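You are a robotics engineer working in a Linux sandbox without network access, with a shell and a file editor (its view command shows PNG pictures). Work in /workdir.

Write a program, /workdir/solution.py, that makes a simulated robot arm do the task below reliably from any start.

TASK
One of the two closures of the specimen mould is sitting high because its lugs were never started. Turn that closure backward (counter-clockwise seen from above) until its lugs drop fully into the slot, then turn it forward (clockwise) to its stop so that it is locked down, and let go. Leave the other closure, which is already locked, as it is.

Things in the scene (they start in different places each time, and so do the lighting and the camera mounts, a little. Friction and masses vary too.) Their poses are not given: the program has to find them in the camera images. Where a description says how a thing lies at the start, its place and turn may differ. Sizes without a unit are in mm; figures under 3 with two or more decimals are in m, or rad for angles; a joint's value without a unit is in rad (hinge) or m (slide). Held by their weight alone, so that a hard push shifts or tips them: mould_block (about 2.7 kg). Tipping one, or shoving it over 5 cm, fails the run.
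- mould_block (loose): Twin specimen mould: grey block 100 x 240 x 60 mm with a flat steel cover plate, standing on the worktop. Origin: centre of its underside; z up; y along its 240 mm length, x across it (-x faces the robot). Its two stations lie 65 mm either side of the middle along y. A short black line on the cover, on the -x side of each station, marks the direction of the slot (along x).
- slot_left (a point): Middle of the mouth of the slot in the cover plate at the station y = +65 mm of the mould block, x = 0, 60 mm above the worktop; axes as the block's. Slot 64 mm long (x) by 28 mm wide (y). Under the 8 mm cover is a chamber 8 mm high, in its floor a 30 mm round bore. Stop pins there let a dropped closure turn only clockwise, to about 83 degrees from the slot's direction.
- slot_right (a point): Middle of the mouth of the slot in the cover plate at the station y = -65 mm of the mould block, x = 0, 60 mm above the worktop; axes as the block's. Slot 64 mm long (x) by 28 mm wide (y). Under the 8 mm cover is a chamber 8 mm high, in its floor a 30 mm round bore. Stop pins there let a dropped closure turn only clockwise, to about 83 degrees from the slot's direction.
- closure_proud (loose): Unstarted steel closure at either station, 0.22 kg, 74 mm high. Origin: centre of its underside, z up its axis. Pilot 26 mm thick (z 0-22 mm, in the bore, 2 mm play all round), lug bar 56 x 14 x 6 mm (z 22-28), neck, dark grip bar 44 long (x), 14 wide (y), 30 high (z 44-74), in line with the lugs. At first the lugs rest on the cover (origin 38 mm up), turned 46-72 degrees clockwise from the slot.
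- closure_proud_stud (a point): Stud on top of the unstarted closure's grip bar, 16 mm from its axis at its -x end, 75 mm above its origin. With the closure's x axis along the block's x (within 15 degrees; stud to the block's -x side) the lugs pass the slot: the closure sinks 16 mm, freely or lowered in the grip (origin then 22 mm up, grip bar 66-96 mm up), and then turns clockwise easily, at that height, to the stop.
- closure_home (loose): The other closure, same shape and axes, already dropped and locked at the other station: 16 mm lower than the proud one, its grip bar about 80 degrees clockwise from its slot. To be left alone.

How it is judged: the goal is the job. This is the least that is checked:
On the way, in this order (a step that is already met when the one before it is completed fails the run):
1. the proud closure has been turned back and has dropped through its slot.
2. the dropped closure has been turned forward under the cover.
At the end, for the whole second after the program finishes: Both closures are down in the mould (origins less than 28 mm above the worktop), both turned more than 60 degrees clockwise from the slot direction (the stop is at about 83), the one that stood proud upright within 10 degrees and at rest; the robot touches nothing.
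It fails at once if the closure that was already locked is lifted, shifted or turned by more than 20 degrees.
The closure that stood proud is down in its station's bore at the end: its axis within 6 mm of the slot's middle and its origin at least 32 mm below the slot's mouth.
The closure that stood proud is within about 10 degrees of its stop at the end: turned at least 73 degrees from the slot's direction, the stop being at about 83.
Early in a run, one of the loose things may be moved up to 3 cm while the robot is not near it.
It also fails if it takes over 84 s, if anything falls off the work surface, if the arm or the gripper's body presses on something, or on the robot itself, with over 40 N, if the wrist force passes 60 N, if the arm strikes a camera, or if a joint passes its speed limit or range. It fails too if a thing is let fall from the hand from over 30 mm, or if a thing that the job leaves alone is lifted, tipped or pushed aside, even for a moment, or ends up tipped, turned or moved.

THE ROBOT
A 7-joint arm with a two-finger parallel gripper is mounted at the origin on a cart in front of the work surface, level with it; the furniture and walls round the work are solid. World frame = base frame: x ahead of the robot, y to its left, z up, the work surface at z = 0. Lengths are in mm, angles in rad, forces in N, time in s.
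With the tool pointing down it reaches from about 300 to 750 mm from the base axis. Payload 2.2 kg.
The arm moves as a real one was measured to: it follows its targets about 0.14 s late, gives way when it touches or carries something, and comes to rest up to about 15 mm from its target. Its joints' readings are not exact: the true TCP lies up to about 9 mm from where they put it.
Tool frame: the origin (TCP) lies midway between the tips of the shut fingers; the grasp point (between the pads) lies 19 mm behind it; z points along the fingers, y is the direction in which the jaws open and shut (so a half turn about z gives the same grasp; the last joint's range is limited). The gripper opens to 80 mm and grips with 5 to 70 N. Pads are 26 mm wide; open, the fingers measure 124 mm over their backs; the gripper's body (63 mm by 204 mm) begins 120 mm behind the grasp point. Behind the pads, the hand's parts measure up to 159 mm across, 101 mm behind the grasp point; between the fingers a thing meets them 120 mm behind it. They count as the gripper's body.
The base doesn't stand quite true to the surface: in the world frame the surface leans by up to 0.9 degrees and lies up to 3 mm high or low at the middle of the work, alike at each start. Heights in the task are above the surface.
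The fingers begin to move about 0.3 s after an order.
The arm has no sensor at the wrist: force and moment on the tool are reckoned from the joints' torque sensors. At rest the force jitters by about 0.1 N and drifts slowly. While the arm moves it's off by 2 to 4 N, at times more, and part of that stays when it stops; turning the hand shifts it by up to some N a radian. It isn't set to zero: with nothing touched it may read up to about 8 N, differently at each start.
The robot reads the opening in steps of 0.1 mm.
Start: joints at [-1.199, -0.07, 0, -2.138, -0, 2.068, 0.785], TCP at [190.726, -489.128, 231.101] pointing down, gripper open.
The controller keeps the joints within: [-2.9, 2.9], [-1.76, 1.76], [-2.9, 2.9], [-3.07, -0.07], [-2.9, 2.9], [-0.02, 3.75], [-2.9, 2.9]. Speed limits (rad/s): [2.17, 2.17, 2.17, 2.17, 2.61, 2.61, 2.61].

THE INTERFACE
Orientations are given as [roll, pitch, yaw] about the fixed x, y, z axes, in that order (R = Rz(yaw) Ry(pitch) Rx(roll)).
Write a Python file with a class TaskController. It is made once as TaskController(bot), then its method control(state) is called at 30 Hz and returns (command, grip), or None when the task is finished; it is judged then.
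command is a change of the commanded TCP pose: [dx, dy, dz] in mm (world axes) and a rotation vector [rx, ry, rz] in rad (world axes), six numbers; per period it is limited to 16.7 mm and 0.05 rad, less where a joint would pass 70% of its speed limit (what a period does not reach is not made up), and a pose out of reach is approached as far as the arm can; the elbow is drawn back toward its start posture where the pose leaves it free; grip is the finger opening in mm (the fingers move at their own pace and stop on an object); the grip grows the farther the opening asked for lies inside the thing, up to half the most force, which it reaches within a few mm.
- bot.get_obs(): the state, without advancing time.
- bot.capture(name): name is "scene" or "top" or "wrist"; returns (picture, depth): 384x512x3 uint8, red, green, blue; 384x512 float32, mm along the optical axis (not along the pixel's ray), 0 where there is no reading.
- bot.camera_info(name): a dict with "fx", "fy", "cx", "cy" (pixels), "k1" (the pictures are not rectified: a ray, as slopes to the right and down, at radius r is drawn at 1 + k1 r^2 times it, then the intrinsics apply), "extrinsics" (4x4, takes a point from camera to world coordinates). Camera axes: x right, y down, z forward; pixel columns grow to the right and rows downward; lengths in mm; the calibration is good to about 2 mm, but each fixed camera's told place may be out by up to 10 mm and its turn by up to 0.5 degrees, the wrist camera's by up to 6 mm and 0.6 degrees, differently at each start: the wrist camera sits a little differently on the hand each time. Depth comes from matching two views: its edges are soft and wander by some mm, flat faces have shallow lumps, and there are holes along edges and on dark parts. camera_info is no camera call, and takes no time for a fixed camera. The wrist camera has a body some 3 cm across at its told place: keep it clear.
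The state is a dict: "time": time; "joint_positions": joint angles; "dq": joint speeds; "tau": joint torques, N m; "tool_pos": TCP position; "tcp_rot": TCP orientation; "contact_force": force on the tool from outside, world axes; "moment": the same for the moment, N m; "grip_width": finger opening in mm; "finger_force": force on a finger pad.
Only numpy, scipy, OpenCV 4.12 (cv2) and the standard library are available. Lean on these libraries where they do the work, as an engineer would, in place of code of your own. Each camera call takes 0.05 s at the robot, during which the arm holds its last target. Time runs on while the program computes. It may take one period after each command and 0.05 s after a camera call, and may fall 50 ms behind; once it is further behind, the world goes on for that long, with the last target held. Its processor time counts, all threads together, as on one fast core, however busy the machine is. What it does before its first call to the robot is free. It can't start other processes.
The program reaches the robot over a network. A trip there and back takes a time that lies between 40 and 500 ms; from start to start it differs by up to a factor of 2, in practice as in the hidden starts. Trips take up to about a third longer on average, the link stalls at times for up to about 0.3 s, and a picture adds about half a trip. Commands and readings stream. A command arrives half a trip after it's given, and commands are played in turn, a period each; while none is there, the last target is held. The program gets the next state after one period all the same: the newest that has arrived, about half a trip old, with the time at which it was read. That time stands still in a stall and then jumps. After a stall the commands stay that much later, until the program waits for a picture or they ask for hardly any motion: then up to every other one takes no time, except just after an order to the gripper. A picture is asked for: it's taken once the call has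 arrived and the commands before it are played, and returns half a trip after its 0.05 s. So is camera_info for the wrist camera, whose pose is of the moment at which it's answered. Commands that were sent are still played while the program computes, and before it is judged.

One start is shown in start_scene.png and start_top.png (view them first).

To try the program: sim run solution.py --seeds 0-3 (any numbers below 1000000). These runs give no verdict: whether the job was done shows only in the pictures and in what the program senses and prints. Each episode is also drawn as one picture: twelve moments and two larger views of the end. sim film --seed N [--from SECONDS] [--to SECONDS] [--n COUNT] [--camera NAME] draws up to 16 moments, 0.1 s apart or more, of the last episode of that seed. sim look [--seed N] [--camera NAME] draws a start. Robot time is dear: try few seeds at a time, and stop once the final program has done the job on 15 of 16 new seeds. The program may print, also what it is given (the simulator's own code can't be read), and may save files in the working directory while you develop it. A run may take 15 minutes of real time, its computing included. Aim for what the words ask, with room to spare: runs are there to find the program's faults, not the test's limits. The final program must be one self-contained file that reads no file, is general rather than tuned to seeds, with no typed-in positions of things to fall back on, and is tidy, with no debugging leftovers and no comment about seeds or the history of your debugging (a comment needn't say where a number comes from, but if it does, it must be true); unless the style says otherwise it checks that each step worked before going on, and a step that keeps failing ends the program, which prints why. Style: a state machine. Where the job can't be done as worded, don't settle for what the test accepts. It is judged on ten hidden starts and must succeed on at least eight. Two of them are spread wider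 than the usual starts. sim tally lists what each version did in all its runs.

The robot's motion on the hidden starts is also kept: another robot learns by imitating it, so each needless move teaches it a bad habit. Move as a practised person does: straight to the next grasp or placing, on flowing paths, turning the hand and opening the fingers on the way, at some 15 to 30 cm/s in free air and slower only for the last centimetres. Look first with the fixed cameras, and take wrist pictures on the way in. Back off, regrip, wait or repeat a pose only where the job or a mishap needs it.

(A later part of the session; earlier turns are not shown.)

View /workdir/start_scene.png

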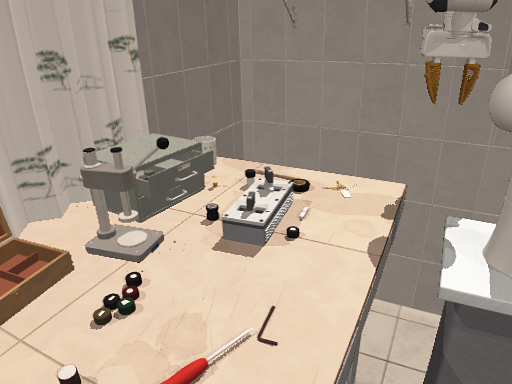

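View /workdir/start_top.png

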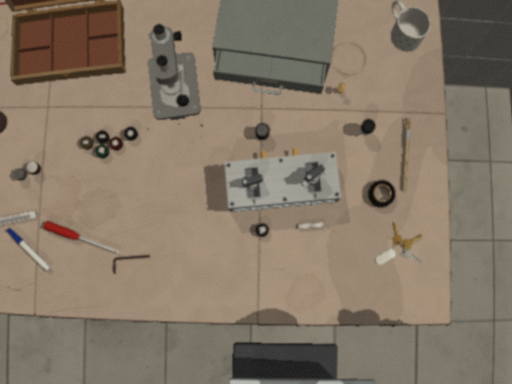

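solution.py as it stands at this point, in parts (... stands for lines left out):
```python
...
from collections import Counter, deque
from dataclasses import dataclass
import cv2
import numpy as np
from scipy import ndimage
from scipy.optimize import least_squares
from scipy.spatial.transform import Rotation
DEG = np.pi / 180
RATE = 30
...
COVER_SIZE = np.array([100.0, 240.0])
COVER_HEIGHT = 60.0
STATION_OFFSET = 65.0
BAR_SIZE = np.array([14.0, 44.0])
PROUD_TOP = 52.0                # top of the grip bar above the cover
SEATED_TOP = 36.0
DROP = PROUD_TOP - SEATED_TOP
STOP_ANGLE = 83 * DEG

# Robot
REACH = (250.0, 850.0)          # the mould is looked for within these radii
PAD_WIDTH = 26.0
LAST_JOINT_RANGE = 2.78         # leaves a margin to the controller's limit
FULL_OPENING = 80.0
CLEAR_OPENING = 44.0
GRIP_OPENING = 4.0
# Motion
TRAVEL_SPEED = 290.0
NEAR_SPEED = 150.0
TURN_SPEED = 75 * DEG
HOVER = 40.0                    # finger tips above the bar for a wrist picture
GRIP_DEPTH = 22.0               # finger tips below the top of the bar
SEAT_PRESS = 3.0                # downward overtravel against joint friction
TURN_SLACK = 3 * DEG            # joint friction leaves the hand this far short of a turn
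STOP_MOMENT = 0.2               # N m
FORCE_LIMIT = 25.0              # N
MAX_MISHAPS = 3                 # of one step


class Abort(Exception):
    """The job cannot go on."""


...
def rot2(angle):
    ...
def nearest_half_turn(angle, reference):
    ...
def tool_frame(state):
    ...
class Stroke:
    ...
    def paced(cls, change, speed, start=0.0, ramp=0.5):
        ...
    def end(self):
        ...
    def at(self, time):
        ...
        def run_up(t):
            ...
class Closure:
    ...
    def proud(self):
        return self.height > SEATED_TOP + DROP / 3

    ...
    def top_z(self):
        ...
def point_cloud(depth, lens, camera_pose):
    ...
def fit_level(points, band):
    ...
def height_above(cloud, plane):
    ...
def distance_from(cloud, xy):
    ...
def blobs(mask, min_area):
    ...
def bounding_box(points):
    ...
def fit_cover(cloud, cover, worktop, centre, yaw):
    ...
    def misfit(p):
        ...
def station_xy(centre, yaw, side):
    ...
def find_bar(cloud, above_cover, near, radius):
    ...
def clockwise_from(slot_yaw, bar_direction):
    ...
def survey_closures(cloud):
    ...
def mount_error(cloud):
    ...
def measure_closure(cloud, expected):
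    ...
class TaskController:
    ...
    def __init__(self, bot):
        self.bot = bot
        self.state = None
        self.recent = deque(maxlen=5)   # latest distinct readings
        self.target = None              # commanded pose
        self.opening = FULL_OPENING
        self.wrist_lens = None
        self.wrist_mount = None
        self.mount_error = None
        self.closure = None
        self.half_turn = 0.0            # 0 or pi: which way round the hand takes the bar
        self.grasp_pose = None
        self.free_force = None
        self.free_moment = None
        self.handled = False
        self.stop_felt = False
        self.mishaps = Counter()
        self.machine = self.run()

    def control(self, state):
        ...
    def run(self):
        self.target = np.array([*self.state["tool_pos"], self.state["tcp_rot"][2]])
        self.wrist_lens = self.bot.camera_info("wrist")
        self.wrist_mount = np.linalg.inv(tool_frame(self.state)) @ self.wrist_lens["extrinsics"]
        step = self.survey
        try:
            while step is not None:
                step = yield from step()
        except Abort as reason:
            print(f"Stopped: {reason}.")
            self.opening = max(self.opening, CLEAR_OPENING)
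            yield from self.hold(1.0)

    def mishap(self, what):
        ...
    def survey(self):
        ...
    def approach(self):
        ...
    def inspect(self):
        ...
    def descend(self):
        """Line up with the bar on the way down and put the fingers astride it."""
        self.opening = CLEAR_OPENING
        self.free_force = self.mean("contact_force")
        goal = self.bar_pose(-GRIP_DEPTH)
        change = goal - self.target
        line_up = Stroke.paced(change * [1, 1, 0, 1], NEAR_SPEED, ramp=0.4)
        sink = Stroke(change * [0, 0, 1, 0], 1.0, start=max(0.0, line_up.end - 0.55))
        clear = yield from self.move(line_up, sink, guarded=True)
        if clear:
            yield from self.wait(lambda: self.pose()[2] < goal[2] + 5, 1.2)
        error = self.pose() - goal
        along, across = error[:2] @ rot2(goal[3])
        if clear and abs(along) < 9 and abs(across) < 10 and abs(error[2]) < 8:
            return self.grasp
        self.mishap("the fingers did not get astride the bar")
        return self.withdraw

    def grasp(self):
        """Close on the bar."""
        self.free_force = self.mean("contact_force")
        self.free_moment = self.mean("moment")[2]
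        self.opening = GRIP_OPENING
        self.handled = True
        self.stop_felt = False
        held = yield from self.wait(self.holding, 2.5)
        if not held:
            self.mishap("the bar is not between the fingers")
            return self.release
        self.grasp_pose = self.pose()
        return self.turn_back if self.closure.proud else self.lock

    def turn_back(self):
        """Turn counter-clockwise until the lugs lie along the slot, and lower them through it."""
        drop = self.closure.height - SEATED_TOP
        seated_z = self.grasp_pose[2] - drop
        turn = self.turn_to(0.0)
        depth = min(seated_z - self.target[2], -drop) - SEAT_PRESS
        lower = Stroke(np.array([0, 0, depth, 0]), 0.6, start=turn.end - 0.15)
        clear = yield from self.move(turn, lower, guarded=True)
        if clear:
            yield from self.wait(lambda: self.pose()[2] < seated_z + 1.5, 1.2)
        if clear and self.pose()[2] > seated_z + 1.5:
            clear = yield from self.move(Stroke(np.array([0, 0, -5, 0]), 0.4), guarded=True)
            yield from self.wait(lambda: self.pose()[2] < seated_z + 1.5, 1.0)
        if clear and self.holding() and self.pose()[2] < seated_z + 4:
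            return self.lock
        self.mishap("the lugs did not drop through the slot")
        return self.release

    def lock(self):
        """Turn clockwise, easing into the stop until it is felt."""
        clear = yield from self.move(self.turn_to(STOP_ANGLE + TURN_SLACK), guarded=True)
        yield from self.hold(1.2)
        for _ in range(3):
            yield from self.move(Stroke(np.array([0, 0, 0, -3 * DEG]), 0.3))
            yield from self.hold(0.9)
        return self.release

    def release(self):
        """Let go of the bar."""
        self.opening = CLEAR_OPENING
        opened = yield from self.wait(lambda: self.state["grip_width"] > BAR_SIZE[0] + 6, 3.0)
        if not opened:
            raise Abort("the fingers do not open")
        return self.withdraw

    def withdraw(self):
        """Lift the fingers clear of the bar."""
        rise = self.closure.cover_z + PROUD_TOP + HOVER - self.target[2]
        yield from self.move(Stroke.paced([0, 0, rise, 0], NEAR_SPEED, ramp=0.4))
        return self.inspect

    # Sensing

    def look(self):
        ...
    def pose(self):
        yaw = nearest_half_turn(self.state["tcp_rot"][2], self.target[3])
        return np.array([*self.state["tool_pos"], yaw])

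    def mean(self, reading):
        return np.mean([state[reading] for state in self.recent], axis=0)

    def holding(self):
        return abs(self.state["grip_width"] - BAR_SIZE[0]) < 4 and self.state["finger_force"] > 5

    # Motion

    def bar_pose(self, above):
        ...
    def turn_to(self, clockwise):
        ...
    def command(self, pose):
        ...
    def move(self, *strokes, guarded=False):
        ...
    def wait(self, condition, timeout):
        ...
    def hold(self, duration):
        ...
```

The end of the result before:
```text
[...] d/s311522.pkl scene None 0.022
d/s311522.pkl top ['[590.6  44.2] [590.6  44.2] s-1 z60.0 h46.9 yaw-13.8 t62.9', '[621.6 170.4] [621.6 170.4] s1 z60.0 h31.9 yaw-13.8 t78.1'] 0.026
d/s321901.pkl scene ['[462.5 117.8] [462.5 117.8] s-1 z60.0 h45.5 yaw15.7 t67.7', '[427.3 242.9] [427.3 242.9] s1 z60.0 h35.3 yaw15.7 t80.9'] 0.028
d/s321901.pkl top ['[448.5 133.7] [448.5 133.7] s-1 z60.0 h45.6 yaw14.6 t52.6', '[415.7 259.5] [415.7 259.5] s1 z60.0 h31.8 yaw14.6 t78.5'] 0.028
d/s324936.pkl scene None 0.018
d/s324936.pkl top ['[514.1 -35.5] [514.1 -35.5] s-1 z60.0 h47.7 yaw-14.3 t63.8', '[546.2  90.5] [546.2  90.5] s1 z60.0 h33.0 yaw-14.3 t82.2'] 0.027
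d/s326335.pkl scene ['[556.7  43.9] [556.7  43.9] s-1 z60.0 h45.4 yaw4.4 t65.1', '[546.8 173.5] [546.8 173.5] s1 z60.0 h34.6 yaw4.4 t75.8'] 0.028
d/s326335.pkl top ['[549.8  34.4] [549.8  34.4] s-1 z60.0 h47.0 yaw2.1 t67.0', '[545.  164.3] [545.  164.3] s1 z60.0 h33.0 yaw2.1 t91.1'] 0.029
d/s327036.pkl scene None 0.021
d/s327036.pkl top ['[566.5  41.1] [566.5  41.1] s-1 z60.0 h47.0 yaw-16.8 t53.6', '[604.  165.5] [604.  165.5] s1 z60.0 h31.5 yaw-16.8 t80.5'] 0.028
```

```bash
cd /workdir; cat > tail.txt <<'E'


import pickle as _p
_Base=TaskController
class TaskController(_Base):
    def __init__(s,bot):
        super().__init__(bot);s.log=[];s.pics=[]
    def look(s):
        cap=s.bot.capture;b=s.bot
        class B:
            def capture(_,n):
                r=cap(n);s.pics.append((r,b.get_obs()));return r
            def get_obs(_):return b.get_obs()
        s.bot=B();c=super().look();s.bot=b
        print('look %.1f'%s.state['time'],c and f"{c.axis.round(1)} {c.station.round(1)} s{c.side} z{c.cover_z:.1f} h{c.height:.1f} yaw{c.slot_yaw/DEG:.1f} t{c.turned/DEG:.1f} flip{s.half_turn:.0f}")
        return c
    def control(s,st):
        r=super().control(st)
        g=s.machine.gi_yieldfrom
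        s.log.append((g.__name__ if g else 'end',st,s.target.copy(),s.pose(),s.closure and s.closure.slot_yaw+s.half_turn,s.closure and s.closure.axis,s.closure and s.closure.cover_z))
        if r is None:
            k=int(s.bot.camera_info('top')['extrinsics'][0][3]*1000);print('log',k)
            _p.dump((s.log,s.pics),open(f'/workdir/d/r{k}.pkl','wb'))
        return r
E
cat > lg.py <<'E'
import pickle,sys,numpy as np
log,_=pickle.load(open(f'd/r{sys.argv[1]}.pkl','rb'))
f=lambda a,p=1:' '.join(f'{x:6.{p}f}' for x in a)
for n,st,c,p,y,ax,z in log[::int(sys.argv[2])]:
    if n in('approach','survey'):continue
    o=np.r_[ax,z,y];k=[1,1,1,-57.3]
    print(f"{n[:7]:7} {st['time']:5.2f} c{f((c-o)*k)} |p{f((p-o)*k)} |F{f(st['contact_force'])} |M{f(st['moment'],2)} w{st['grip_width']:.1f} f{st['finger_force']:.0f} t7 {st['tau'][6]:.2f}")
E
cat solution.py tail.txt > dbg.py; sim run dbg.py --seeds 0-1; python3 lg.py 327036 5;python3 lg.py 321901 5
```

```text
seed 0: ran (20.2 s, 0.05 s of it while the program computed)
  peaks (forces smoothed over 0.04 s; joint_speed as a share of its limit): {'wrist_N': 10.02, 'joint_speed': 0.49}
  printed:
    look 4.8 [566.2  33.1] [566.   34.3] s-1 z67.1 h52.1 yaw-16.7 t50.8 flip0
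    look 18.6 [564.2  36.3] [564.2  34.4] s-1 z67.1 h36.2 yaw-19.4 t82.5 flip0
    Locked: bar 36.2 mm above the cover, 82.5 degrees from the slot.
    log 327036
seed 1: ran (21.97 s, 0.05 s of it while the program computed)
  peaks (forces smoothed over 0.04 s; joint_speed as a share of its limit): {'wrist_N': 10.59, 'joint_speed': 0.5}
  printed:
    look 5.4 [461.7 115.9] [460.6 116.6] s-1 z66.6 h52.0 yaw15.5 t60.1 flip0
    look 20.4 [459.5 114.8] [459.7 114.8] s-1 z65.9 h36.1 yaw11.2 t82.1 flip0
    Locked: bar 36.1 mm above the cover, 82.1 degrees from the slot.
    log 321901
seed 0 drawn, picture: /workdir/pics/film_11_0.png
seed 1 drawn, picture: /workdir/pics/film_11_1.png
2 run
inspect  3.94 c   0.0    0.0   92.0   49.2 |p -50.4  -57.0  102.7   49.0 |F  -0.6    0.6   -2.8 |M  0.11   0.22   0.05 w80.0 f0 t7 0.45
descend  4.03 c   1.2    8.9   84.8   49.4 |p  -1.6    9.1   82.1   49.0 |F   0.0    1.6   -2.3 |M  0.25   0.10   0.07 w80.0 f0 t7 0.40
descend  4.99 c   0.8    5.6   82.2   50.0 |p  -1.6    9.6   82.1   49.0 |F  -0.8    1.7   -2.7 |M  0.26   0.27   0.09 w80.0 f0 t7 0.35
descend  5.10 c   0.1    0.4   71.3   50.8 |p  -1.6    9.5   82.1   49.0 |F  -0.9    1.6   -2.5 |M  0.23   0.27   0.08 w80.0 f0 t7 0.33
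descend  5.30 c   0.0    0.0   53.8   50.8 |p  -1.6    9.3   82.1   49.0 |F  -0.7    1.6   -2.4 |M  0.24   0.23   0.08 w80.0 f0 t7 0.31
descend  5.47 c   0.0    0.0   38.2   50.8 |p  -1.6    7.7   81.6   49.1 |F  -0.5    1.6   -1.9 |M  0.25   0.16   0.08 w80.0 f0 t7 0.29
descend  5.61 c   0.0    0.0   30.9   50.8 |p  -1.7    4.5   80.7   49.4 |F  -0.6    2.4   -1.9 |M  0.37   0.18   0.11 w74.5 f0 t7 0.51
descend  5.73 c   0.0    0.0   30.1   50.8 |p  -2.2    0.7   76.7   49.8 |F   1.2    0.7   -0.1 |M  0.13  -0.19   0.03 w62.6 f0 t7 0.42
descend  5.92 c   0.0    0.0   30.1   50.8 |p  -0.9   -0.5   60.4   50.2 |F   0.8    0.6   -2.4 |M  0.08  -0.04   0.03 w45.6 f0 t7 0.43
descend  6.14 c   0.0    0.0   30.1   50.8 |p  -1.2    1.5   37.3   50.3 |F   1.2    1.4   -2.0 |M  0.19  -0.19   0.04 w44.0 f0 t7 0.46
grasp    6.22 c   0.0    0.0   30.1   50.8 |p  -1.2    1.8   32.0   50.3 |F   1.0   -0.4   -3.1 |M -0.10  -0.10  -0.03 w44.0 f0 t7 0.33
grasp    6.47 c   0.0    0.0   30.1   50.8 |p  -0.8    1.2   28.6   50.3 |F   0.9    2.3   -1.3 |M  0.36  -0.13   0.10 w44.0 f0 t7 0.43
grasp    6.67 c   0.0    0.0   30.1   50.8 |p  -0.6    0.6   28.1   50.3 |F   0.5    2.7   -1.5 |M  0.45  -0.07   0.13 w44.0 f0 t7 0.40
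grasp    6.76 c   0.0    0.0   30.1   50.8 |p  -0.6    0.3   27.9   50.3 |F  -0.1    3.0   -2.1 |M  0.50   0.07   0.14 w44.0 f0 t7 0.43
grasp    6.99 c   0.0    0.0   30.1   50.8 |p  -0.5   -0.6   27.4   50.3 |F  -0.6    3.0   -2.3 |M  0.50   0.19   0.15 w42.4 f0 t7 0.38
grasp    7.13 c   0.0    0.0   30.1   50.8 |p  -0.4   -1.1   27.1   50.2 |F  -0.7    3.1   -1.9 |M  0.54   0.16   0.15 w29.9 f0 t7 0.33
grasp    7.28 c   0.0    0.0   30.1   50.8 |p  -0.3   -1.6   26.9   50.2 |F   0.5    2.9   -2.1 |M  0.46   0.06   0.13 w15.0 f0 t7 0.35
turn_ba  7.48 c   0.0    0.0   30.1   49.8 |p  -0.1   -1.7   26.8   50.2 |F   0.2    1.9   -0.0 |M  0.40   0.20   0.05 w11.9 f35 t7 0.27
turn_ba  7.67 c   0.0    0.0   30.1   43.5 |p   0.0   -1.7   26.8   50.1 |F   0.9    2.9    0.1 |M  0.60   0.08   0.09 w11.9 f35 t7 0.32
turn_ba  7.79 c   0.0    0.0   30.1   32.1 |p   0.0   -1.7   26.8   50.2 |F   1.1    3.3   -0.2 |M  0.68   0.06   0.12 w11.9 f35 t7 0.26
turn_ba  7.97 c   0.0    0.0   30.1   19.6 |p   0.1   -1.7   26.8   50.2 |F   1.1    2.8    0.2 |M  0.62   0.04   0.11 w11.9 f35 t7 0.12
turn_ba  8.13 c   0.0    0.0   30.1    8.0 |p   0.2   -1.6   26.9   49.7 |F   1.2    2.4   -0.1 |M  0.53  -0.06   0.07 w11.9 f35 t7 -0.49
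turn_ba  8.32 c   0.0    0.0   30.1    1.3 |p   0.8   -1.5   27.0   43.7 |F  -0.7    1.8   -1.7 |M  0.37   0.10   0.05 w11.9 f35 t7 -0.44
turn_ba  8.42 c   0.0    0.0   28.5    0.0 |p   0.8   -1.5   27.0   37.8 |F  -2.6    1.5   -3.1 |M  0.29   0.48   0.09 w11.9 f35 t7 -0.30
turn_ba  8.67 c   0.0    0.0   18.5    0.0 |p   0.6   -0.5   26.9   20.1 |F  -5.4    2.0   -4.7 |M  0.34   1.01   0.20 w11.9 f35 t7 -0.10
turn_ba  8.80 c   0.0    0.0    9.0    0.0 |p   0.6    0.1   26.9   11.1 |F  -4.6    1.0   -4.9 |M  0.15   0.83   0.20 w11.9 f35 t7 -0.01
turn_ba  9.00 c   0.0    0.0    7.7    0.0 |p   0.6    0.8   27.0    3.0 |F  -6.6   -0.5   -3.6 |M  0.03   1.05   0.24 w11.9 f35 t7 -0.02
turn_ba  9.16 c   0.0    0.0    7.7    0.0 |p   0.6    1.0   26.2    1.1 |F  -6.3    0.1   -3.7 |M  0.03   1.08   0.27 w11.9 f35 t7 -0.07
turn_ba  9.31 c   0.0    0.0    7.7    0.0 |p   0.5    1.2   20.1    0.7 |F  -5.9   -1.0   -3.3 |M -0.27   0.94   0.26 w11.9 f35 t7 -0.15
lock     9.45 c   0.0    0.0    7.7    0.1 |p   0.7    0.7   10.8    0.7 |F  -8.0   -0.4    2.8 |M -0.04   1.34   0.27 w11.9 f35 t7 -0.04
lock     9.66 c   0.0    0.0    7.7    2.8 |p   1.2    0.7   10.6    0.7 |F  -7.3   -0.9    3.9 |M -0.18   1.57   0.17 w11.9 f35 t7 -0.21
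lock     9.77 c   0.0    0.0    7.7   11.5 |p   1.3    0.7   10.6    0.6 |F  -7.4   -1.2    3.9 |M -0.20   1.58   0.16 w11.9 f35 t7 -0.20
lock     9.99 c   0.0    0.0    7.7   23.8 |p   1.3    0.8   10.6    0.5 |F  -7.5   -1.7    5.0 |M -0.20   1.60   0.15 w11.9 f35 t7 -0.18
lock    10.16 c   0.0    0.0    7.7   36.3 |p   1.3    0.8   10.6    0.6 |F  -7.1   -0.7    5.2 |M -0.04   1.54   0.22 w11.9 f35 t7 0.24
lock    10.32 c   0.0    0.0    7.7   48.8 |p   1.6    0.1   10.6    2.5 |F  -7.0   -0.3    5.2 |M  0.04   1.43   0.26 w11.9 f35 t7 0.77
lock    10.50 c   0.0    0.0    7.7   61.3 |p   2.4   -1.4   10.6   11.3 |F  -6.6    1.4    4.4 |M  0.27   1.38   0.29 w11.9 f35 t7 0.67
lock    10.66 c   0.0    0.0    7.7   73.6 |p   2.7   -1.9   10.6   22.2 |F  -2.9    0.3    4.0 |M  0.06   0.76   0.14 w11.9 f35 t7 0.46
lock    10.78 c   0.0    0.0    7.7   82.7 |p   2.7   -2.0   10.7   30.8 |F  -4.2    1.9    5.1 |M  0.40   0.94   0.19 w11.9 f35 t7 0.58
lock    10.92 c   0.0    0.0    7.7   85.9 |p   2.7   -1.9   10.7   41.3 |F  -3.5    3.1    3.9 |M  0.68   1.26   0.17 w11.9 f35 t7 0.53
lock    11.17 c   0.0    0.0    7.7   86.0 |p   1.6   -1.2   10.7   60.0 |F  -2.1    0.8    4.0 |M  0.26   1.14   0.09 w11.9 f35 t7 0.40
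lock    11.33 c   0.0    0.0    7.7   86.0 |p   0.8   -1.4   10.8   71.9 |F  -1.3    0.4    4.8 |M  0.25   1.00   0.11 w11.9 f35 t7 0.40
lock    11.48 c   0.0    0.0    7.7   86.0 |p  -0.6   -1.1   10.8   79.6 |F  -0.8   -0.3    4.9 |M  0.20   1.04   0.19 w11.9 f35 t7 0.40
lock    11.62 c   0.0    0.0    7.7   86.0 |p  -1.6   -0.6   10.8   82.9 |F  -0.4    0.3    6.6 |M  0.32   0.92   0.24 w11.9 f35 t7 0.54
lock    11.79 c   0.0    0.0    7.7   86.0 |p  -1.8   -0.4   10.8   84.0 |F   1.1   -0.6    5.8 |M  0.14   0.68   0.35 w11.9 f35 t7 0.78
lock    11.92 c   0.0    0.0    7.7   86.0 |p  -1.8   -0.4   10.8   84.1 |F   1.6   -0.6    5.6 |M  0.15   0.61   0.39 w11.9 f35 t7 0.77
lock    12.14 c   0.0    0.0    7.7   86.0 |p  -1.9   -0.4   10.8   84.2 |F   1.6   -0.8    5.4 |M  0.11   0.61   0.38 w11.9 f35 t7 0.78
lock    12.32 c   0.0    0.0    7.7   86.0 |p  -1.8   -0.4   10.8   84.2 |F   1.5   -0.5    5.3 |M  0.16   0.62   0.40 w11.9 f35 t7 0.79
lock    12.49 c   0.0    0.0    7.7   88.4 |p  -1.9   -0.4   10.8   84.2 |F   1.5   -0.5    5.6 |M  0.16   0.62   0.40 w11.9 f35 t7 0.79
lock    12.66 c   0.0    0.0    7.7   89.0 |p  -1.8   -0.5   10.8   84.2 |F   1.6   -0.5    5.5 |M  0.16   0.61   0.42 w11.9 f35 t7 0.83
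lock    12.82 c   0.0    0.0    7.7   89.0 |p  -1.8   -0.4   10.8   84.2 |F   1.7   -0.3    5.4 |M  0.19   0.58   0.43 w11.9 f35 t7 0.84
lock    12.99 c   0.0    0.0    7.7   89.0 |p  -1.9   -0.4   10.8   84.5 |F   1.7   -1.0    5.5 |M  0.07   0.57   0.45 w12.0 f35 t7 0.90
lock    13.17 c   0.0    0.0    7.7   89.0 |p  -1.8   -0.4   10.8   86.1 |F   0.8   -0.4    5.9 |M  0.16   0.66   0.66 w12.2 f36 t7 0.99
lock    13.32 c   0.0    0.0    7.7   89.0 |p  -1.9   -0.4   10.8   86.4 |F   0.3   -1.8    5.8 |M -0.06   0.75   0.66 w12.3 f36 t7 1.04
lock    13.47 c   0.0    0.0    7.7   89.0 |p  -1.8   -0.4   10.8   86.5 |F  -0.1   -1.5    5.8 |M -0.04   0.83   0.67 w12.3 f36 t7 1.04
lock    13.63 c   0.0    0.0    7.7   90.8 |p  -1.8   -0.4   10.8   86.5 |F  -0.0   -1.7    5.8 |M -0.10   0.82   0.67 w12.3 f36 t7 1.05
lock    13.83 c   0.0    0.0    7.7   92.0 |p  -1.9   -0.4   10.8   86.5 |F   0.0   -1.8    5.8 |M -0.13   0.80   0.68 w12.3 f36 t7 1.07
lock    13.97 c   0.0    0.0    7.7   92.0 |p  -1.9   -0.4   10.8   86.5 |F  -0.2   -1.7    6.0 |M -0.13   0.82   0.69 w12.3 f36 t7 1.08
lock    14.12 c   0.0    0.0    7.7   92.0 |p  -1.9   -0.4   10.8   86.5 |F  -0.1   -1.8    6.0 |M -0.13   0.82   0.70 w12.3 f36 t7 1.04
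lock    14.27 c   0.0    0.0    7.7   92.0 |p  -1.9   -0.4   10.8   87.5 |F  -0.5   -1.2    6.0 |M -0.00   0.89   0.84 w12.4 f36 t7 1.24
lock    14.47 c   0.0    0.0    7.7   92.0 |p  -1.8   -0.4   10.8   88.6 |F   0.7   -2.4    5.7 |M -0.22   0.69   0.95 w12.6 f37 t7 1.34
lock    14.63 c   0.0    0.0    7.7   92.0 |p  -1.9   -0.4   10.8   88.8 |F   0.5   -2.8    5.6 |M -0.29   0.73   0.98 w12.7 f37 t7 1.34
lock    14.82 c   0.0    0.0    7.7   93.2 |p  -1.8   -0.4   10.8   88.8 |F   0.5   -2.6    5.5 |M -0.27   0.72   1.00 w12.7 f37 t7 1.37
lock    14.98 c   0.0    0.0    7.7   95.0 |p  -1.8   -0.4   10.8   88.8 |F   0.5   -2.6    5.5 |M -0.27   0.74   1.00 w12.7 f37 t7 1.30
lock    15.17 c   0.0    0.0    7.7   95.0 |p  -1.8   -0.4   10.8   88.8 |F   0.4   -2.7    5.6 |M -0.29   0.75   0.99 w12.7 f37 t7 1.37
lock    15.32 c   0.0    0.0    7.7   95.0 |p  -1.9   -0.4   10.8   89.3 |F   0.9   -3.0    5.5 |M -0.38   0.68   1.02 w12.8 f37 t7 1.30
lock    15.46 c   0.0    0.0    7.7   95.0 |p  -1.9   -0.3   10.8   90.4 |F  -0.3   -1.5    5.5 |M  0.06   0.98   1.08 w13.0 f37 t7 1.40
lock    15.65 c   0.0    0.0    7.7   95.0 |p  -2.1    0.2   10.8   91.6 |F   2.6   -1.8    4.7 |M  0.02   0.41   0.99 w12.7 f36 t7 1.31
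lock    15.83 c   0.0    0.0    7.7   95.0 |p  -2.1    0.2   10.8   91.8 |F   2.6   -1.1    4.9 |M  0.14   0.40   1.05 w12.8 f37 t7 1.44
release 15.99 c   0.0    0.0    7.7   95.0 |p  -2.1    0.2   10.8   91.8 |F   2.4   -0.8    4.9 |M  0.18   0.42   1.06 w12.8 f37 t7 1.44
release 16.17 c   0.0    0.0    7.7   95.0 |p  -2.1    0.2   10.8   91.8 |F   2.5   -0.8    4.9 |M  0.18   0.43   1.05 w12.8 f37 t7 1.47
release 16.32 c   0.0    0.0    7.7   95.0 |p  -2.1    0.2   10.8   91.8 |F   2.4   -0.8    4.9 |M  0.18   0.44   1.05 w12.8 f37 t7 1.48
release 16.48 c   0.0    0.0    7.7   95.0 |p  -2.1    0.2   10.8   91.8 |F   2.4   -0.7    4.9 |M  0.18   0.44   1.06 w12.8 f37 t7 1.43
release 16.66 c   0.0    0.0    7.7   95.0 |p  -2.1    0.2   10.8   91.8 |F   2.6   -1.1    4.5 |M  0.07   0.34   0.91 w13.0 f28 t7 1.42
withdra 16.82 c   0.0    0.0    8.0   95.0 |p  -0.9   -0.1   10.2   93.3 |F   7.2   -2.0   -3.4 |M -0.24  -1.22   0.13 w26.1 f0 t7 0.51
withdra 16.98 c   0.0    0.0   16.0   95.0 |p  -0.2   -0.1    9.0   93.8 |F   6.9   -3.5   -2.7 |M -0.52  -1.17   0.07 w41.2 f0 t7 0.49
withdra 17.05 c   0.0    0.0   37.7   95.0 |p  -0.1   -0.1    8.7   93.8 |F   6.8   -2.9   -1.7 |M -0.43  -1.20   0.10 w43.3 f0 t7 0.48
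withdra 17.24 c   0.0    0.0   62.7   95.0 |p  -0.1   -0.1    8.6   93.9 |F   6.7   -2.8   -1.7 |M -0.43  -1.16   0.09 w44.0 f0 t7 0.44
withdra 17.46 c   0.0    0.0   84.2   95.0 |p  -0.1   -0.1    8.6   93.9 |F   6.6   -3.2   -1.9 |M -0.50  -1.16   0.08 w44.0 f0 t7 0.48
withdra 17.64 c   0.0    0.0   91.8   95.0 |p   0.9    0.0   10.3   93.9 |F   5.8   -3.4   -5.2 |M -0.46  -0.93   0.04 w44.0 f0 t7 0.43
inspect 17.81 c   0.0    0.0   92.0   95.0 |p   2.7    0.6   25.8   94.0 |F   6.3   -1.4   -3.9 |M -0.15  -1.05   0.12 w44.0 f0 t7 0.48
inspect  4.28 c   0.0    0.0   92.0   57.0 |p -40.6  -81.6  104.8   59.9 |F  -0.2    2.0   -0.5 |M  0.16   0.06   0.05 w80.0 f0 t7 0.43
descend  5.46 c -12.4   17.0   85.0   57.2 |p -18.1   15.8   85.0   56.6 |F   2.1    1.3    1.3 |M -0.08  -0.12   0.20 w80.0 f0 t7 0.60
descend  5.60 c  -6.7    9.2   79.4   58.5 |p -18.1   15.7   85.0   56.7 |F   1.8    1.4    1.3 |M -0.07  -0.10   0.19 w80.0 f0 t7 0.62
descend  5.75 c  -0.7    0.9   65.0   60.0 |p -18.0   15.7   85.0   56.7 |F   1.8    1.3    1.3 |M -0.07  -0.09   0.18 w80.0 f0 t7 0.56
descend  5.91 c   0.0    0.0   47.0   60.1 |p -18.0   15.7   85.0   56.7 |F   1.7    1.3    1.3 |M -0.07  -0.10   0.17 w80.0 f0 t7 0.58
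descend  6.12 c   0.0    0.0   34.2   60.1 |p -17.8   14.8   85.2   56.8 |F   1.4    1.7    0.2 |M  0.05  -0.02   0.18 w80.0 f0 t7 0.53
descend  6.30 c   0.0    0.0   30.2   60.1 |p -16.5   12.0   84.1   57.2 |F  -0.5    2.6   -0.9 |M  0.16   0.09   0.09 w76.7 f0 t7 0.51
descend  6.47 c   0.0    0.0   30.0   60.1 |p -10.6    3.8   78.6   58.5 |F   4.0    0.4   -1.3 |M  0.13  -0.01   0.29 w60.2 f0 t7 0.68
descend  6.63 c   0.0    0.0   30.0   60.1 |p  -4.5   -2.7   65.5   59.4 |F   3.3    0.7    0.6 |M -0.06  -0.10   0.28 w45.9 f0 t7 0.67
descend  6.69 c   0.0    0.0   30.0   60.1 |p  -2.9   -3.2   59.3   59.6 |F   1.4    0.3    0.5 |M -0.08  -0.06   0.12 w44.5 f0 t7 0.51
descend  6.84 c   0.0    0.0   30.0   60.1 |p  -0.9   -1.8   43.3   59.7 |F   2.2    1.7   -2.1 |M  0.15  -0.01   0.22 w44.0 f0 t7 0.57
grasp    6.97 c   0.0    0.0   30.0   60.1 |p  -0.8   -0.1   33.5   59.7 |F   3.7    1.3    0.1 |M -0.02  -0.14   0.30 w44.0 f0 t7 0.69
grasp    7.29 c   0.0    0.0   30.0   60.1 |p  -0.9    0.8   29.8   59.7 |F   1.1   -1.0   -0.1 |M -0.04  -0.04   0.04 w44.0 f0 t7 0.45
grasp    7.46 c   0.0    0.0   30.0   60.1 |p  -0.9    0.9   29.8   59.7 |F   0.9   -1.1    0.0 |M -0.05  -0.04   0.02 w44.0 f0 t7 0.47
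grasp    7.64 c   0.0    0.0   30.0   60.1 |p  -0.9    0.8   29.9   59.7 |F   1.1   -1.0    0.1 |M -0.06  -0.05   0.04 w44.0 f0 t7 0.42
grasp    7.77 c   0.0    0.0   30.0   60.1 |p  -0.9    0.8   29.9   59.7 |F   1.3   -0.9    0.3 |M -0.07  -0.07   0.06 w44.0 f0 t7 0.43
grasp    7.97 c   0.0    0.0   30.0   60.1 |p  -0.9    0.8   29.9   59.7 |F   1.4   -1.2    0.4 |M -0.08  -0.06   0.05 w44.0 f0 t7 0.48
grasp    8.13 c   0.0    0.0   30.0   60.1 |p  -0.8    0.8   29.9   59.7 |F   1.5   -1.1    0.6 |M -0.10  -0.07   0.07 w40.0 f0 t7 0.43
grasp    8.30 c   0.0    0.0   30.0   60.1 |p  -0.8    0.8   29.9   59.7 |F   1.4   -1.1    0.7 |M -0.10  -0.08   0.06 w24.1 f0 t7 0.46
turn_ba  8.47 c   0.0    0.0   30.0   60.0 |p  -0.8    0.7   30.0   59.7 |F   0.8   -0.9    0.2 |M -0.07  -0.01   0.04 w11.8 f35 t7 0.43
turn_ba  8.64 c   0.0    0.0   30.0   57.3 |p  -0.8    0.7   30.0   59.7 |F   0.9   -0.8   -0.4 |M -0.07  -0.03   0.04 w11.8 f35 t7 0.40
turn_ba  8.78 c   0.0    0.0   30.0   48.6 |p  -0.8    0.7   30.0   59.7 |F   1.1   -0.7   -0.8 |M -0.06  -0.07   0.05 w11.8 f35 t7 0.45
turn_ba  8.96 c   0.0    0.0   30.0   36.4 |p  -0.8    0.7   30.0   59.7 |F   1.0   -0.7   -1.2 |M -0.06  -0.11   0.03 w11.8 f35 t7 0.43
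turn_ba  9.12 c   0.0    0.0   30.0   23.9 |p  -0.8    0.7   30.0   59.7 |F   1.1   -0.8   -1.1 |M -0.05  -0.11   0.04 w11.8 f35 t7 0.41
turn_ba  9.23 c   0.0    0.0   30.0   11.6 |p  -0.8    0.7   30.0   59.6 |F   1.3   -0.5   -1.0 |M -0.02  -0.10   0.05 w11.8 f35 t7 0.14
turn_ba  9.46 c   0.0    0.0   30.0    2.9 |p  -0.7    1.3   30.1   57.7 |F   2.8    0.1   -1.0 |M  0.06  -0.16   0.14 w11.8 f35 t7 -0.35
turn_ba  9.62 c   0.0    0.0   29.7    0.1 |p  -0.8    1.7   30.1   50.2 |F   3.1    1.0    0.1 |M -0.01  -0.18   0.21 w11.8 f35 t7 -0.23
turn_ba  9.81 c   0.0    0.0   23.7    0.0 |p  -0.7    1.2   30.1   37.8 |F   1.7    2.7   -0.5 |M  0.16  -0.04   0.22 w11.8 f35 t7 -0.07
turn_ba  9.97 c   0.0    0.0   14.0    0.0 |p  -0.6    1.2   30.1   25.5 |F   1.7    3.5   -2.0 |M  0.20   0.06   0.28 w11.8 f35 t7 -0.06
turn_ba 10.14 c   0.0    0.0   10.9    0.0 |p  -0.8    1.0   29.9   13.6 |F   3.8    4.6   -1.7 |M  0.04  -0.16   0.46 w11.8 f35 t7 0.22
turn_ba 10.27 c   0.0    0.0   10.9    0.0 |p  -1.7    0.6   28.6    6.9 |F   2.1    4.8   -2.9 |M  0.04  -0.01   0.44 w11.8 f35 t7 0.23
turn_ba 10.47 c   0.0    0.0   10.9    0.0 |p  -2.3    0.6   27.1    2.1 |F   3.1    7.2   -1.8 |M  0.10  -0.12   0.61 w11.8 f35 t7 0.31
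turn_ba 10.59 c   0.0    0.0   10.9    0.0 |p  -2.2    0.9   24.7    1.4 |F   2.8    6.3   -2.6 |M  0.10  -0.04   0.54 w11.8 f35 t7 0.13
turn_ba 10.76 c   0.0    0.0   10.9    0.0 |p  -2.5    1.0   16.5    1.2 |F   2.4    5.2   -3.2 |M  0.06  -0.01   0.43 w11.8 f35 t7 0.08
lock    10.93 c   0.0    0.0   10.9    1.1 |p  -1.5    1.3   13.8    1.1 |F   2.7    7.0    2.0 |M  0.06   0.29   0.59 w11.8 f35 t7 0.25
lock    11.10 c   0.0    0.0   10.9    7.3 |p  -1.5    1.3   13.8    1.1 |F   2.7    7.2    2.3 |M  0.08   0.28   0.62 w11.8 f35 t7 0.28
lock    11.29 c   0.0    0.0   10.9   18.8 |p  -1.5    1.3   13.8    1.1 |F   2.7    6.9    2.4 |M  0.07   0.31   0.58 w11.8 f35 t7 0.20
lock    11.47 c   0.0    0.0   10.9   31.3 |p  -1.5    1.3   13.8    1.1 |F   2.8    6.9    2.6 |M  0.08   0.30   0.57 w11.8 f35 t7 0.18
lock    11.62 c   0.0    0.0   10.9   43.8 |p  -1.5    1.3   13.8    1.1 |F   2.7    7.0    2.7 |M  0.10   0.31   0.57 w11.8 f35 t7 0.25
lock    11.78 c   0.0    0.0   10.9   56.3 |p  -1.4    1.2   13.8    1.3 |F   2.0    7.2    0.9 |M  0.25   0.32   0.57 w11.8 f35 t7 1.05
lock    11.95 c   0.0    0.0   10.9   68.8 |p  -0.6   -0.2   13.8    6.3 |F   2.5    5.5    0.2 |M  0.06   0.05   0.51 w11.8 f35 t7 0.94
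lock    12.12 c   0.0    0.0   10.9   79.8 |p  -0.2   -0.6   13.8   16.9 |F   2.5    5.0   -0.3 |M  0.07   0.01   0.48 w11.8 f35 t7 0.90
lock    12.26 c   0.0    0.0   10.9   85.3 |p  -0.2   -0.2   13.8   26.5 |F   2.2    2.6    0.3 |M  0.01  -0.04   0.29 w11.8 f35 t7 0.61
lock    12.43 c   0.0    0.0   10.9   86.0 |p  -0.2    0.2   13.8   38.9 |F   2.0    3.1    2.1 |M -0.04  -0.18   0.32 w11.8 f35 t7 0.64
lock    12.60 c   0.0    0.0   10.9   86.0 |p  -0.1    0.3   13.8   51.9 |F   1.4    1.8    0.5 |M  0.04  -0.09   0.18 w11.8 f35 t7 0.50
lock    12.78 c   0.0    0.0   10.9   86.0 |p  -0.0    0.4   13.8   65.0 |F   1.1    0.1   -0.7 |M  0.13  -0.03   0.09 w11.8 f35 t7 0.36
lock    12.93 c   0.0    0.0   10.9   86.0 |p  -0.0    0.5   13.8   75.2 |F   0.6   -0.6    0.4 |M  0.08  -0.01   0.03 w11.8 f35 t7 0.30
lock    13.13 c   0.0    0.0   10.9   86.0 |p  -0.7    0.5   13.8   83.1 |F  -4.4   -3.0    9.3 |M -0.29   1.53   0.16 w11.8 f35 t7 0.43
lock    13.28 c   0.0    0.0   10.9   86.0 |p  -0.9    0.5   13.8   84.4 |F  -4.0   -1.6    9.3 |M -0.20   1.39   0.31 w11.9 f35 t7 0.63
lock    13.44 c   0.0    0.0   10.9   86.0 |p  -0.9    0.5   13.8   84.6 |F  -3.7   -1.6    9.5 |M -0.20   1.34   0.37 w11.9 f35 t7 0.79
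lock    13.64 c   0.0    0.0   10.9   86.0 |p  -0.9    0.5   13.8   84.6 |F  -3.6   -1.6    9.6 |M -0.21   1.32   0.37 w11.9 f35 t7 0.79
lock    13.79 c   0.0    0.0   10.9   87.2 |p  -0.9    0.5   13.8   84.6 |F  -3.5   -1.5    9.4 |M -0.19   1.33   0.37 w11.9 f35 t7 0.79
lock    13.93 c   0.0    0.0   10.9   89.0 |p  -0.9    0.5   13.8   84.6 |F  -3.6   -1.4    9.4 |M -0.19   1.33   0.38 w11.9 f35 t7 0.73
lock    14.09 c   0.0    0.0   10.9   89.0 |p  -0.9    0.5   13.8   84.6 |F  -3.6   -1.4    9.5 |M -0.19   1.33   0.37 w11.9 f35 t7 0.78
lock    14.29 c   0.0    0.0   10.9   89.0 |p  -0.9    0.5   13.8   84.6 |F  -3.5   -1.3    9.5 |M -0.20   1.32   0.38 w11.9 f35 t7 0.75
lock    14.38 c   0.0    0.0   10.9   89.0 |p  -0.9    0.5   13.8   84.6 |F  -4.0   -1.4    9.1 |M -0.14   1.35   0.35 w11.9 f35 t7 0.72
lock    14.61 c   0.0    0.0   10.9   89.0 |p  -0.9    0.5   13.8   86.4 |F  -2.2   -0.9    7.0 |M -0.04   1.00   0.66 w12.1 f36 t7 1.03
lock    14.78 c   0.0    0.0   10.9   89.0 |p  -0.9    0.5   13.8   86.8 |F  -2.6   -1.2    7.4 |M -0.10   0.99   0.66 w12.2 f36 t7 1.02
lock    14.93 c   0.0    0.0   10.9   89.6 |p  -0.9    0.5   13.8   86.9 |F  -2.8   -0.8    7.6 |M -0.09   0.98   0.67 w12.2 f36 t7 1.03
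lock    15.10 c   0.0    0.0   10.9   92.0 |p  -0.9    0.5   13.8   86.9 |F  -2.7   -1.1    7.6 |M -0.11   0.98   0.66 w12.2 f36 t7 1.05
lock    15.26 c   0.0    0.0   10.9   92.0 |p  -0.9    0.5   13.8   86.9 |F  -2.7   -1.1    7.5 |M -0.11   0.98   0.67 w12.2 f36 t7 1.03
lock    15.46 c   0.0    0.0   10.9   92.0 |p  -0.9    0.5   13.8   86.9 |F  -2.7   -1.2    7.6 |M -0.10   1.00   0.67 w12.2 f36 t7 1.03
lock    15.59 c   0.0    0.0   10.9   92.0 |p  -0.9    0.5   13.8   86.9 |F  -2.7   -1.2    7.5 |M -0.11   0.99   0.66 w12.2 f36 t7 1.05
lock    15.76 c   0.0    0.0   10.9   92.0 |p  -0.9    0.5   13.8   87.3 |F  -3.1   -0.4    7.4 |M -0.14   0.97   0.71 w12.3 f36 t7 1.13
lock    15.97 c   0.0    0.0   10.9   92.0 |p  -0.9    0.5   13.8   89.1 |F  -6.7   -2.6    8.5 |M -0.24   1.53   0.59 w12.4 f36 t7 0.93
lock    16.12 c   0.0    0.0   10.9   92.2 |p  -0.9    0.5   13.8   89.4 |F  -6.5   -3.5    9.3 |M -0.32   1.53   0.63 w12.4 f36 t7 0.96
lock    16.29 c   0.0    0.0   10.9   94.8 |p  -0.9    0.5   13.8   89.5 |F  -6.7   -3.4    9.4 |M -0.32   1.52   0.62 w12.4 f36 t7 0.98
lock    16.45 c   0.0    0.0   10.9   95.0 |p  -0.9    0.5   13.8   89.5 |F  -6.7   -3.5    9.4 |M -0.32   1.53   0.63 w12.4 f36 t7 1.01
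lock    16.60 c   0.0    0.0   10.9   95.0 |p  -0.9    0.5   13.8   89.5 |F  -6.8   -3.5    9.3 |M -0.32   1.52   0.62 w12.4 f36 t7 1.04
lock    16.75 c   0.0    0.0   10.9   95.0 |p  -0.9    0.5   13.8   89.5 |F  -6.8   -3.4    9.4 |M -0.31   1.52   0.63 w12.4 f36 t7 0.98
lock    16.92 c   0.0    0.0   10.9   95.0 |p  -0.9    0.5   13.8   90.6 |F  -6.1   -3.5    8.9 |M -0.30   1.57   0.79 w12.6 f37 t7 1.17
lock    17.05 c   0.0    0.0   10.9   95.0 |p  -1.2    0.5   13.8   91.9 |F  -5.3   -3.2    9.7 |M -0.33   1.46   0.66 w12.4 f36 t7 1.05
release 17.22 c   0.0    0.0   10.9   95.0 |p  -1.2    0.5   13.8   92.5 |F  -5.5   -1.9    9.2 |M -0.25   1.44   0.68 w12.4 f36 t7 1.07
release 17.48 c   0.0    0.0   10.9   95.0 |p  -1.2    0.5   13.8   92.5 |F  -5.4   -2.0    9.1 |M -0.25   1.43   0.70 w12.5 f36 t7 1.07
release 17.63 c   0.0    0.0   10.9   95.0 |p  -1.2    0.5   13.8   92.5 |F  -5.4   -2.0    9.1 |M -0.25   1.43   0.71 w12.5 f36 t7 1.09
release 17.80 c   0.0    0.0   10.9   95.0 |p  -1.2    0.5   13.8   92.5 |F  -5.4   -1.9    9.1 |M -0.24   1.44   0.70 w12.5 f36 t7 1.08
release 17.84 c   0.0    0.0   10.9   95.0 |p  -1.2    0.5   13.8   92.5 |F  -5.4   -1.8    9.1 |M -0.25   1.43   0.70 w12.5 f36 t7 1.01
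release 17.98 c   0.0    0.0   10.9   95.0 |p  -1.2    0.5   13.8   92.5 |F  -5.4   -1.9    9.1 |M -0.24   1.43   0.69 w12.5 f36 t7 1.07
withdra 18.26 c   0.0    0.0   10.9   95.0 |p  -1.0   -0.2   13.6   93.5 |F  -0.1   -2.8   -0.2 |M -0.08  -0.04   0.01 w20.2 f0 t7 0.32
withdra 18.42 c   0.0    0.0   16.4   95.0 |p  -0.5   -0.8   12.9   94.2 |F  -1.6   -2.1    0.3 |M -0.09  -0.01  -0.12 w35.7 f0 t7 0.27
withdra 18.63 c   0.0    0.0   35.9   95.0 |p  -0.5   -0.8   12.5   94.3 |F  -1.6   -2.3   -0.2 |M -0.04  -0.01  -0.11 w43.9 f0 t7 0.25
withdra 18.76 c   0.0    0.0   60.9   95.0 |p  -0.5   -0.8   12.5   94.4 |F  -1.4   -2.6   -0.2 |M -0.07  -0.02  -0.09 w44.0 f0 t7 0.29
withdra 18.93 c   0.0    0.0   83.0   95.0 |p  -0.5   -0.8   12.5   94.4 |F  -1.4   -2.7   -0.1 |M -0.07  -0.02  -0.08 w44.0 f0 t7 0.24
withdra 19.14 c   0.0    0.0   91.7   95.0 |p  -0.5   -0.8   12.5   94.4 |F  -1.4   -2.8   -0.1 |M -0.06  -0.03  -0.10 w44.0 f0 t7 0.27
inspect 19.29 c   0.0    0.0   92.0   95.0 |p   0.4   -0.6   14.0   94.4 |F   0.5   -2.3   -2.6 |M  0.08  -0.09   0.07 w44.0 f0 t7 0.44
end     19.39 c   2.1    1.2   92.7   90.8 |p   5.2    1.4   87.5   90.1 |F   0.5   -3.7   -2.9 |M  0.07  -0.09   0.08 w44.0 f0 t7 0.45
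```

```bash
cd /workdir; cat > p.py <<'E'
s=open('solution.py').read()
def rep(a,b):
    global s
    assert s.count(a)==1,a
    s=s.replace(a,b)
a=s.index('    def turn_back(');b=s.index('    def release(')
s=s[:a]+'''    def turn_back(self):
        """Turn counter-clockwise until the lugs lie along the slot, and lower them through it."""
        drop = self.closure.height - SEATED_TOP
        seated_z = self.pose()[2] - drop

        def seated():
            return self.pose()[2] < seated_z + LUG_PLAY

        turn = self.turn_to(0.0)
        depth = min(seated_z - self.target[2], -drop) - SEAT_PRESS
        lower = Stroke([0, 0, depth, 0], 0.6, start=turn.end - 0.15)
        done = yield from self.attempt(seated, turn, lower)
        if not done and not self.blocked():
            done = yield from self.attempt(seated, Stroke([0, 0, -2 * SEAT_PRESS, 0], 0.4))
        if done and self.holding():
            return self.lock
        self.mishap("the lugs did not drop through the slot")
        return self.ease_off

    def lock(self):
        """Turn clockwise and lean on the stop, too lightly to twist the mould round."""
        def at_stop():
            turned = self.closure.slot_yaw + self.half_turn - self.pose()[3]
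            return (turned > STOP_ANGLE - TURN_SLACK and abs(self.mean("dq")[6]) < 10 * DEG
                    and self.mean("tau")[6] - self.free_torque > STOP_TORQUE)

        for overtravel in (TURN_SLACK, 2 * TURN_SLACK):
            self.stop_felt = yield from self.attempt(at_stop, self.turn_to(STOP_ANGLE + overtravel))
            if self.stop_felt:
                return self.release
        self.mishap("the stop was not felt")
        return self.ease_off

    def ease_off(self):
        """Stop pushing, so that the hand does not spring when it lets go."""
        yield from self.move(Stroke.paced(self.pose() - self.target, NEAR_SPEED, ramp=0.3))
        return self.release

'''+s[b:]
rep('''        clear = yield from self.move(line_up, sink, guarded=True)
        if clear:
            yield from self.wait(lambda: self.pose()[2] < goal[2] + 5, 1.2)
        error = self.pose() - goal
        along, across = error[:2] @ rot2(goal[3])
        if clear and abs(along) < 9 and abs(across) < 10 and abs(error[2]) < 8:
            return self.grasp
''','''        done = yield from self.attempt(astride, line_up, sink)
        if not done and not self.blocked():
            done = yield from self.attempt(astride, Stroke.paced(goal - self.pose(), NEAR_SPEED))
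        if done:
            return self.grasp
''')
rep('''        change = goal - self.target
''','''
        def astride():
            error = self.pose() - goal
            return np.hypot(*error[:2]) < 7 and error[2] < 7

        change = goal - self.target
''')
a=s.index('    def move(');b=s.index('    def wait(')
s=s[:a]+'''    def move(self, *strokes, break_off=lambda: False):
        origin = self.target
        for tick in range(1, int(np.ceil(max(stroke.end for stroke in strokes) * RATE)) + 1):
            if break_off():
                return
            yield self.command(origin + sum(stroke.at(tick / RATE) for stroke in strokes))

    def attempt(self, achieved, *strokes):
        """Move, breaking off at a hard contact; returns whether the aim was achieved."""
        yield from self.move(*strokes, break_off=self.blocked)
        yield from self.wait(lambda: achieved() or self.blocked(), RESPONSE_TIME)
        return achieved() and not self.blocked()

'''+s[b:]
rep('''    def holding(self):''','''    def blocked(self):
        return np.linalg.norm(self.mean("contact_force") - self.free_force) > FORCE_LIMIT

    def holding(self):''')
rep("        self.grasp_pose = None\n","");rep("        self.grasp_pose = self.pose()\n","")
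rep("self.free_moment = None","self.free_torque = None")
rep('self.free_moment = self.mean("moment")[2]','self.free_torque = self.mean("tau")[6]')
rep("TURN_SLACK = 3 * DEG            # joint friction leaves the hand this far short of a turn\nSTOP_MOMENT = 0.2               # N m",
"TURN_SLACK = 3.5 * DEG          # overtravel taken up by the give of arm and pads\nSTOP_TORQUE = 0.17              # N m, at the last joint")
rep("FORCE_LIMIT = 25.0              # N\n","FORCE_LIMIT = 20.0              # N\nRESPONSE_TIME = 1.8             # s allowed for a command to show in the readings\n")
rep("STOP_ANGLE = 83","LUG_PLAY = 2.0                  # headroom of the lugs under the cover\nSTOP_ANGLE = 83")
rep("self.height > SEATED_TOP + DROP / 3","self.height > SEATED_TOP + 2 * LUG_PLAY")
rep("self.wait(self.holding, 2.5)","self.wait(self.holding, 2 * RESPONSE_TIME)")
rep("BAR_SIZE[0] + 6, 3.0)","BAR_SIZE[0] + 3,\n                                      2 * RESPONSE_TIME)")
rep('''            self.opening = max(self.opening, CLEAR_OPENING)
''','''            if self.opening < CLEAR_OPENING:
                yield from self.ease_off()
                self.opening = CLEAR_OPENING
''')
open('solution.py','w').write(s)
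E
python3 p.py; cat solution.py tail.txt > dbg.py; sim run dbg.py --seeds 2-7 | grep -v drawn
cat > t2.py <<'E'
from solution import *
import pickle,glob
for f in sorted(glob.glob('d/s*.pkl')):
    (im,d),ci=pickle.load(open(f,'rb'))['scene'];cloud=point_cloud(d,ci,ci['extrinsics'])
    radius = distance_from(cloud, (0, 0));in_reach = (radius > REACH[0]) & (radius < REACH[1])
    height = height_above(cloud, fit_level(cloud[in_reach & (np.abs(cloud[..., 2]) < 35)], 6))
    print(f,[(p.sum(),bounding_box(cloud[p])[1].round()) for p in blobs(in_reach & (height > 42) & (height < 130), 800)])
E
python3 t2.py
```

```text
seed 2: ran (16.62 s)
  peaks (forces smoothed over 0.04 s; joint_speed as a share of its limit): {'wrist_N': 10.4, 'joint_speed': 0.5}
  printed:
    look 5.1 [586.4  34.4] [585.9  35.2] s-1 z64.2 h52.2 yaw-14.4 t69.4 flip0
    look 15.1 [584.8  37.1] [584.6  35.7] s-1 z64.5 h36.4 yaw-14.3 t82.1 flip0
    Locked: bar 36.4 mm above the cover, 82.1 degrees from the slot.
    log 311522
seed 3: ran (18.17 s)
  peaks (forces smoothed over 0.04 s; joint_speed as a share of its limit): {'wrist_N': 9.42, 'joint_speed': 0.5}
  printed:
    look 5.3 [553.8  35. ] [553.5  35. ] s-1 z68.2 h52.1 yaw2.8 t67.0 flip0
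    look 16.5 [553.4  35.5] [553.   35.2] s-1 z68.4 h36.2 yaw2.6 t82.1 flip0
    Locked: bar 36.2 mm above the cover, 82.1 degrees from the slot.
    log 326335
seed 4: ran (17.91 s, 0.07 s of it while the program computed)
  peaks (forces smoothed over 0.04 s; joint_speed as a share of its limit): {'wrist_N': 10.74, 'joint_speed': 0.5}
  printed:
    look 4.4 [524.7 -44.6] [524.8 -43.6] s-1 z60.6 h52.4 yaw-14.4 t66.9 flip0
    look 16.4 [523.8 -44.3] [523.8 -44.3] s-1 z60.5 h36.4 yaw-14.2 t82.6 flip0
    Locked: bar 36.4 mm above the cover, 82.6 degrees from the slot.
    log 324936
seed 5: ran (17.07 s)
  peaks (forces smoothed over 0.04 s; joint_speed as a share of its limit): {'wrist_N': 9.93, 'joint_speed': 0.5}
  printed:
    look 5.3 [453.2 197.2] [454.7 195.3] s1 z62.3 h52.0 yaw-7.7 t69.0 flip3
    look 15.5 [453.2 196. ] [454.2 196.3] s1 z62.0 h36.2 yaw-7.8 t82.1 flip3
    Locked: bar 36.2 mm above the cover, 82.1 degrees from the slot.
    log 300464
seed 6: ran (17.2 s, 0.05 s of it while the program computed)
  peaks (forces smoothed over 0.04 s; joint_speed as a share of its limit): {'wrist_N': 10.26, 'joint_speed': 0.5}
  printed:
    look 5.2 [456.3 113. ] [456.1 114.5] s1 z69.6 h52.2 yaw-4.1 t61.9 flip0
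    look 15.6 [456. 113.] [455.7 113.8] s1 z69.1 h36.2 yaw-4.3 t82.4 flip0
    Locked: bar 36.2 mm above the cover, 82.4 degrees from the slot.
    log 306458
seed 7: ran (16.72 s)
  peaks (forces smoothed over 0.04 s; joint_speed as a share of its limit): {'wrist_N': 9.91, 'joint_speed': 0.49}
  printed:
    look 5.1 [568.1  78.1] [566.9  79. ] s-1 z66.8 h52.3 yaw-9.3 t51.1 flip0
    look 15.2 [566.   79.7] [565.3  78.8] s-1 z67.0 h36.3 yaw-9.3 t82.9 flip0
    Locked: bar 36.3 mm above the cover, 82.9 degrees from the slot.
    log 322226
6 run
d/s300464.pkl [(np.int64(3169), array([120., 312.])), (np.int64(1640), array([ 74., 299.]))]
d/s311522.pkl [(np.int64(2741), array([141., 275.])), (np.int64(1957), array([ 91., 328.]))]
d/s321901.pkl [(np.int64(3522), array([105., 284.])), (np.int64(1681), array([ 78., 278.]))]
d/s324936.pkl [(np.int64(2201), array([130., 296.])), (np.int64(1781), array([ 86., 293.]))]
d/s326335.pkl [(np.int64(2633), array([117., 277.])), (np.int64(1720), array([ 83., 318.]))]
d/s327036.pkl [(np.int64(2700), array([162., 351.])), (np.int64(2033), array([ 95., 274.]))]
```

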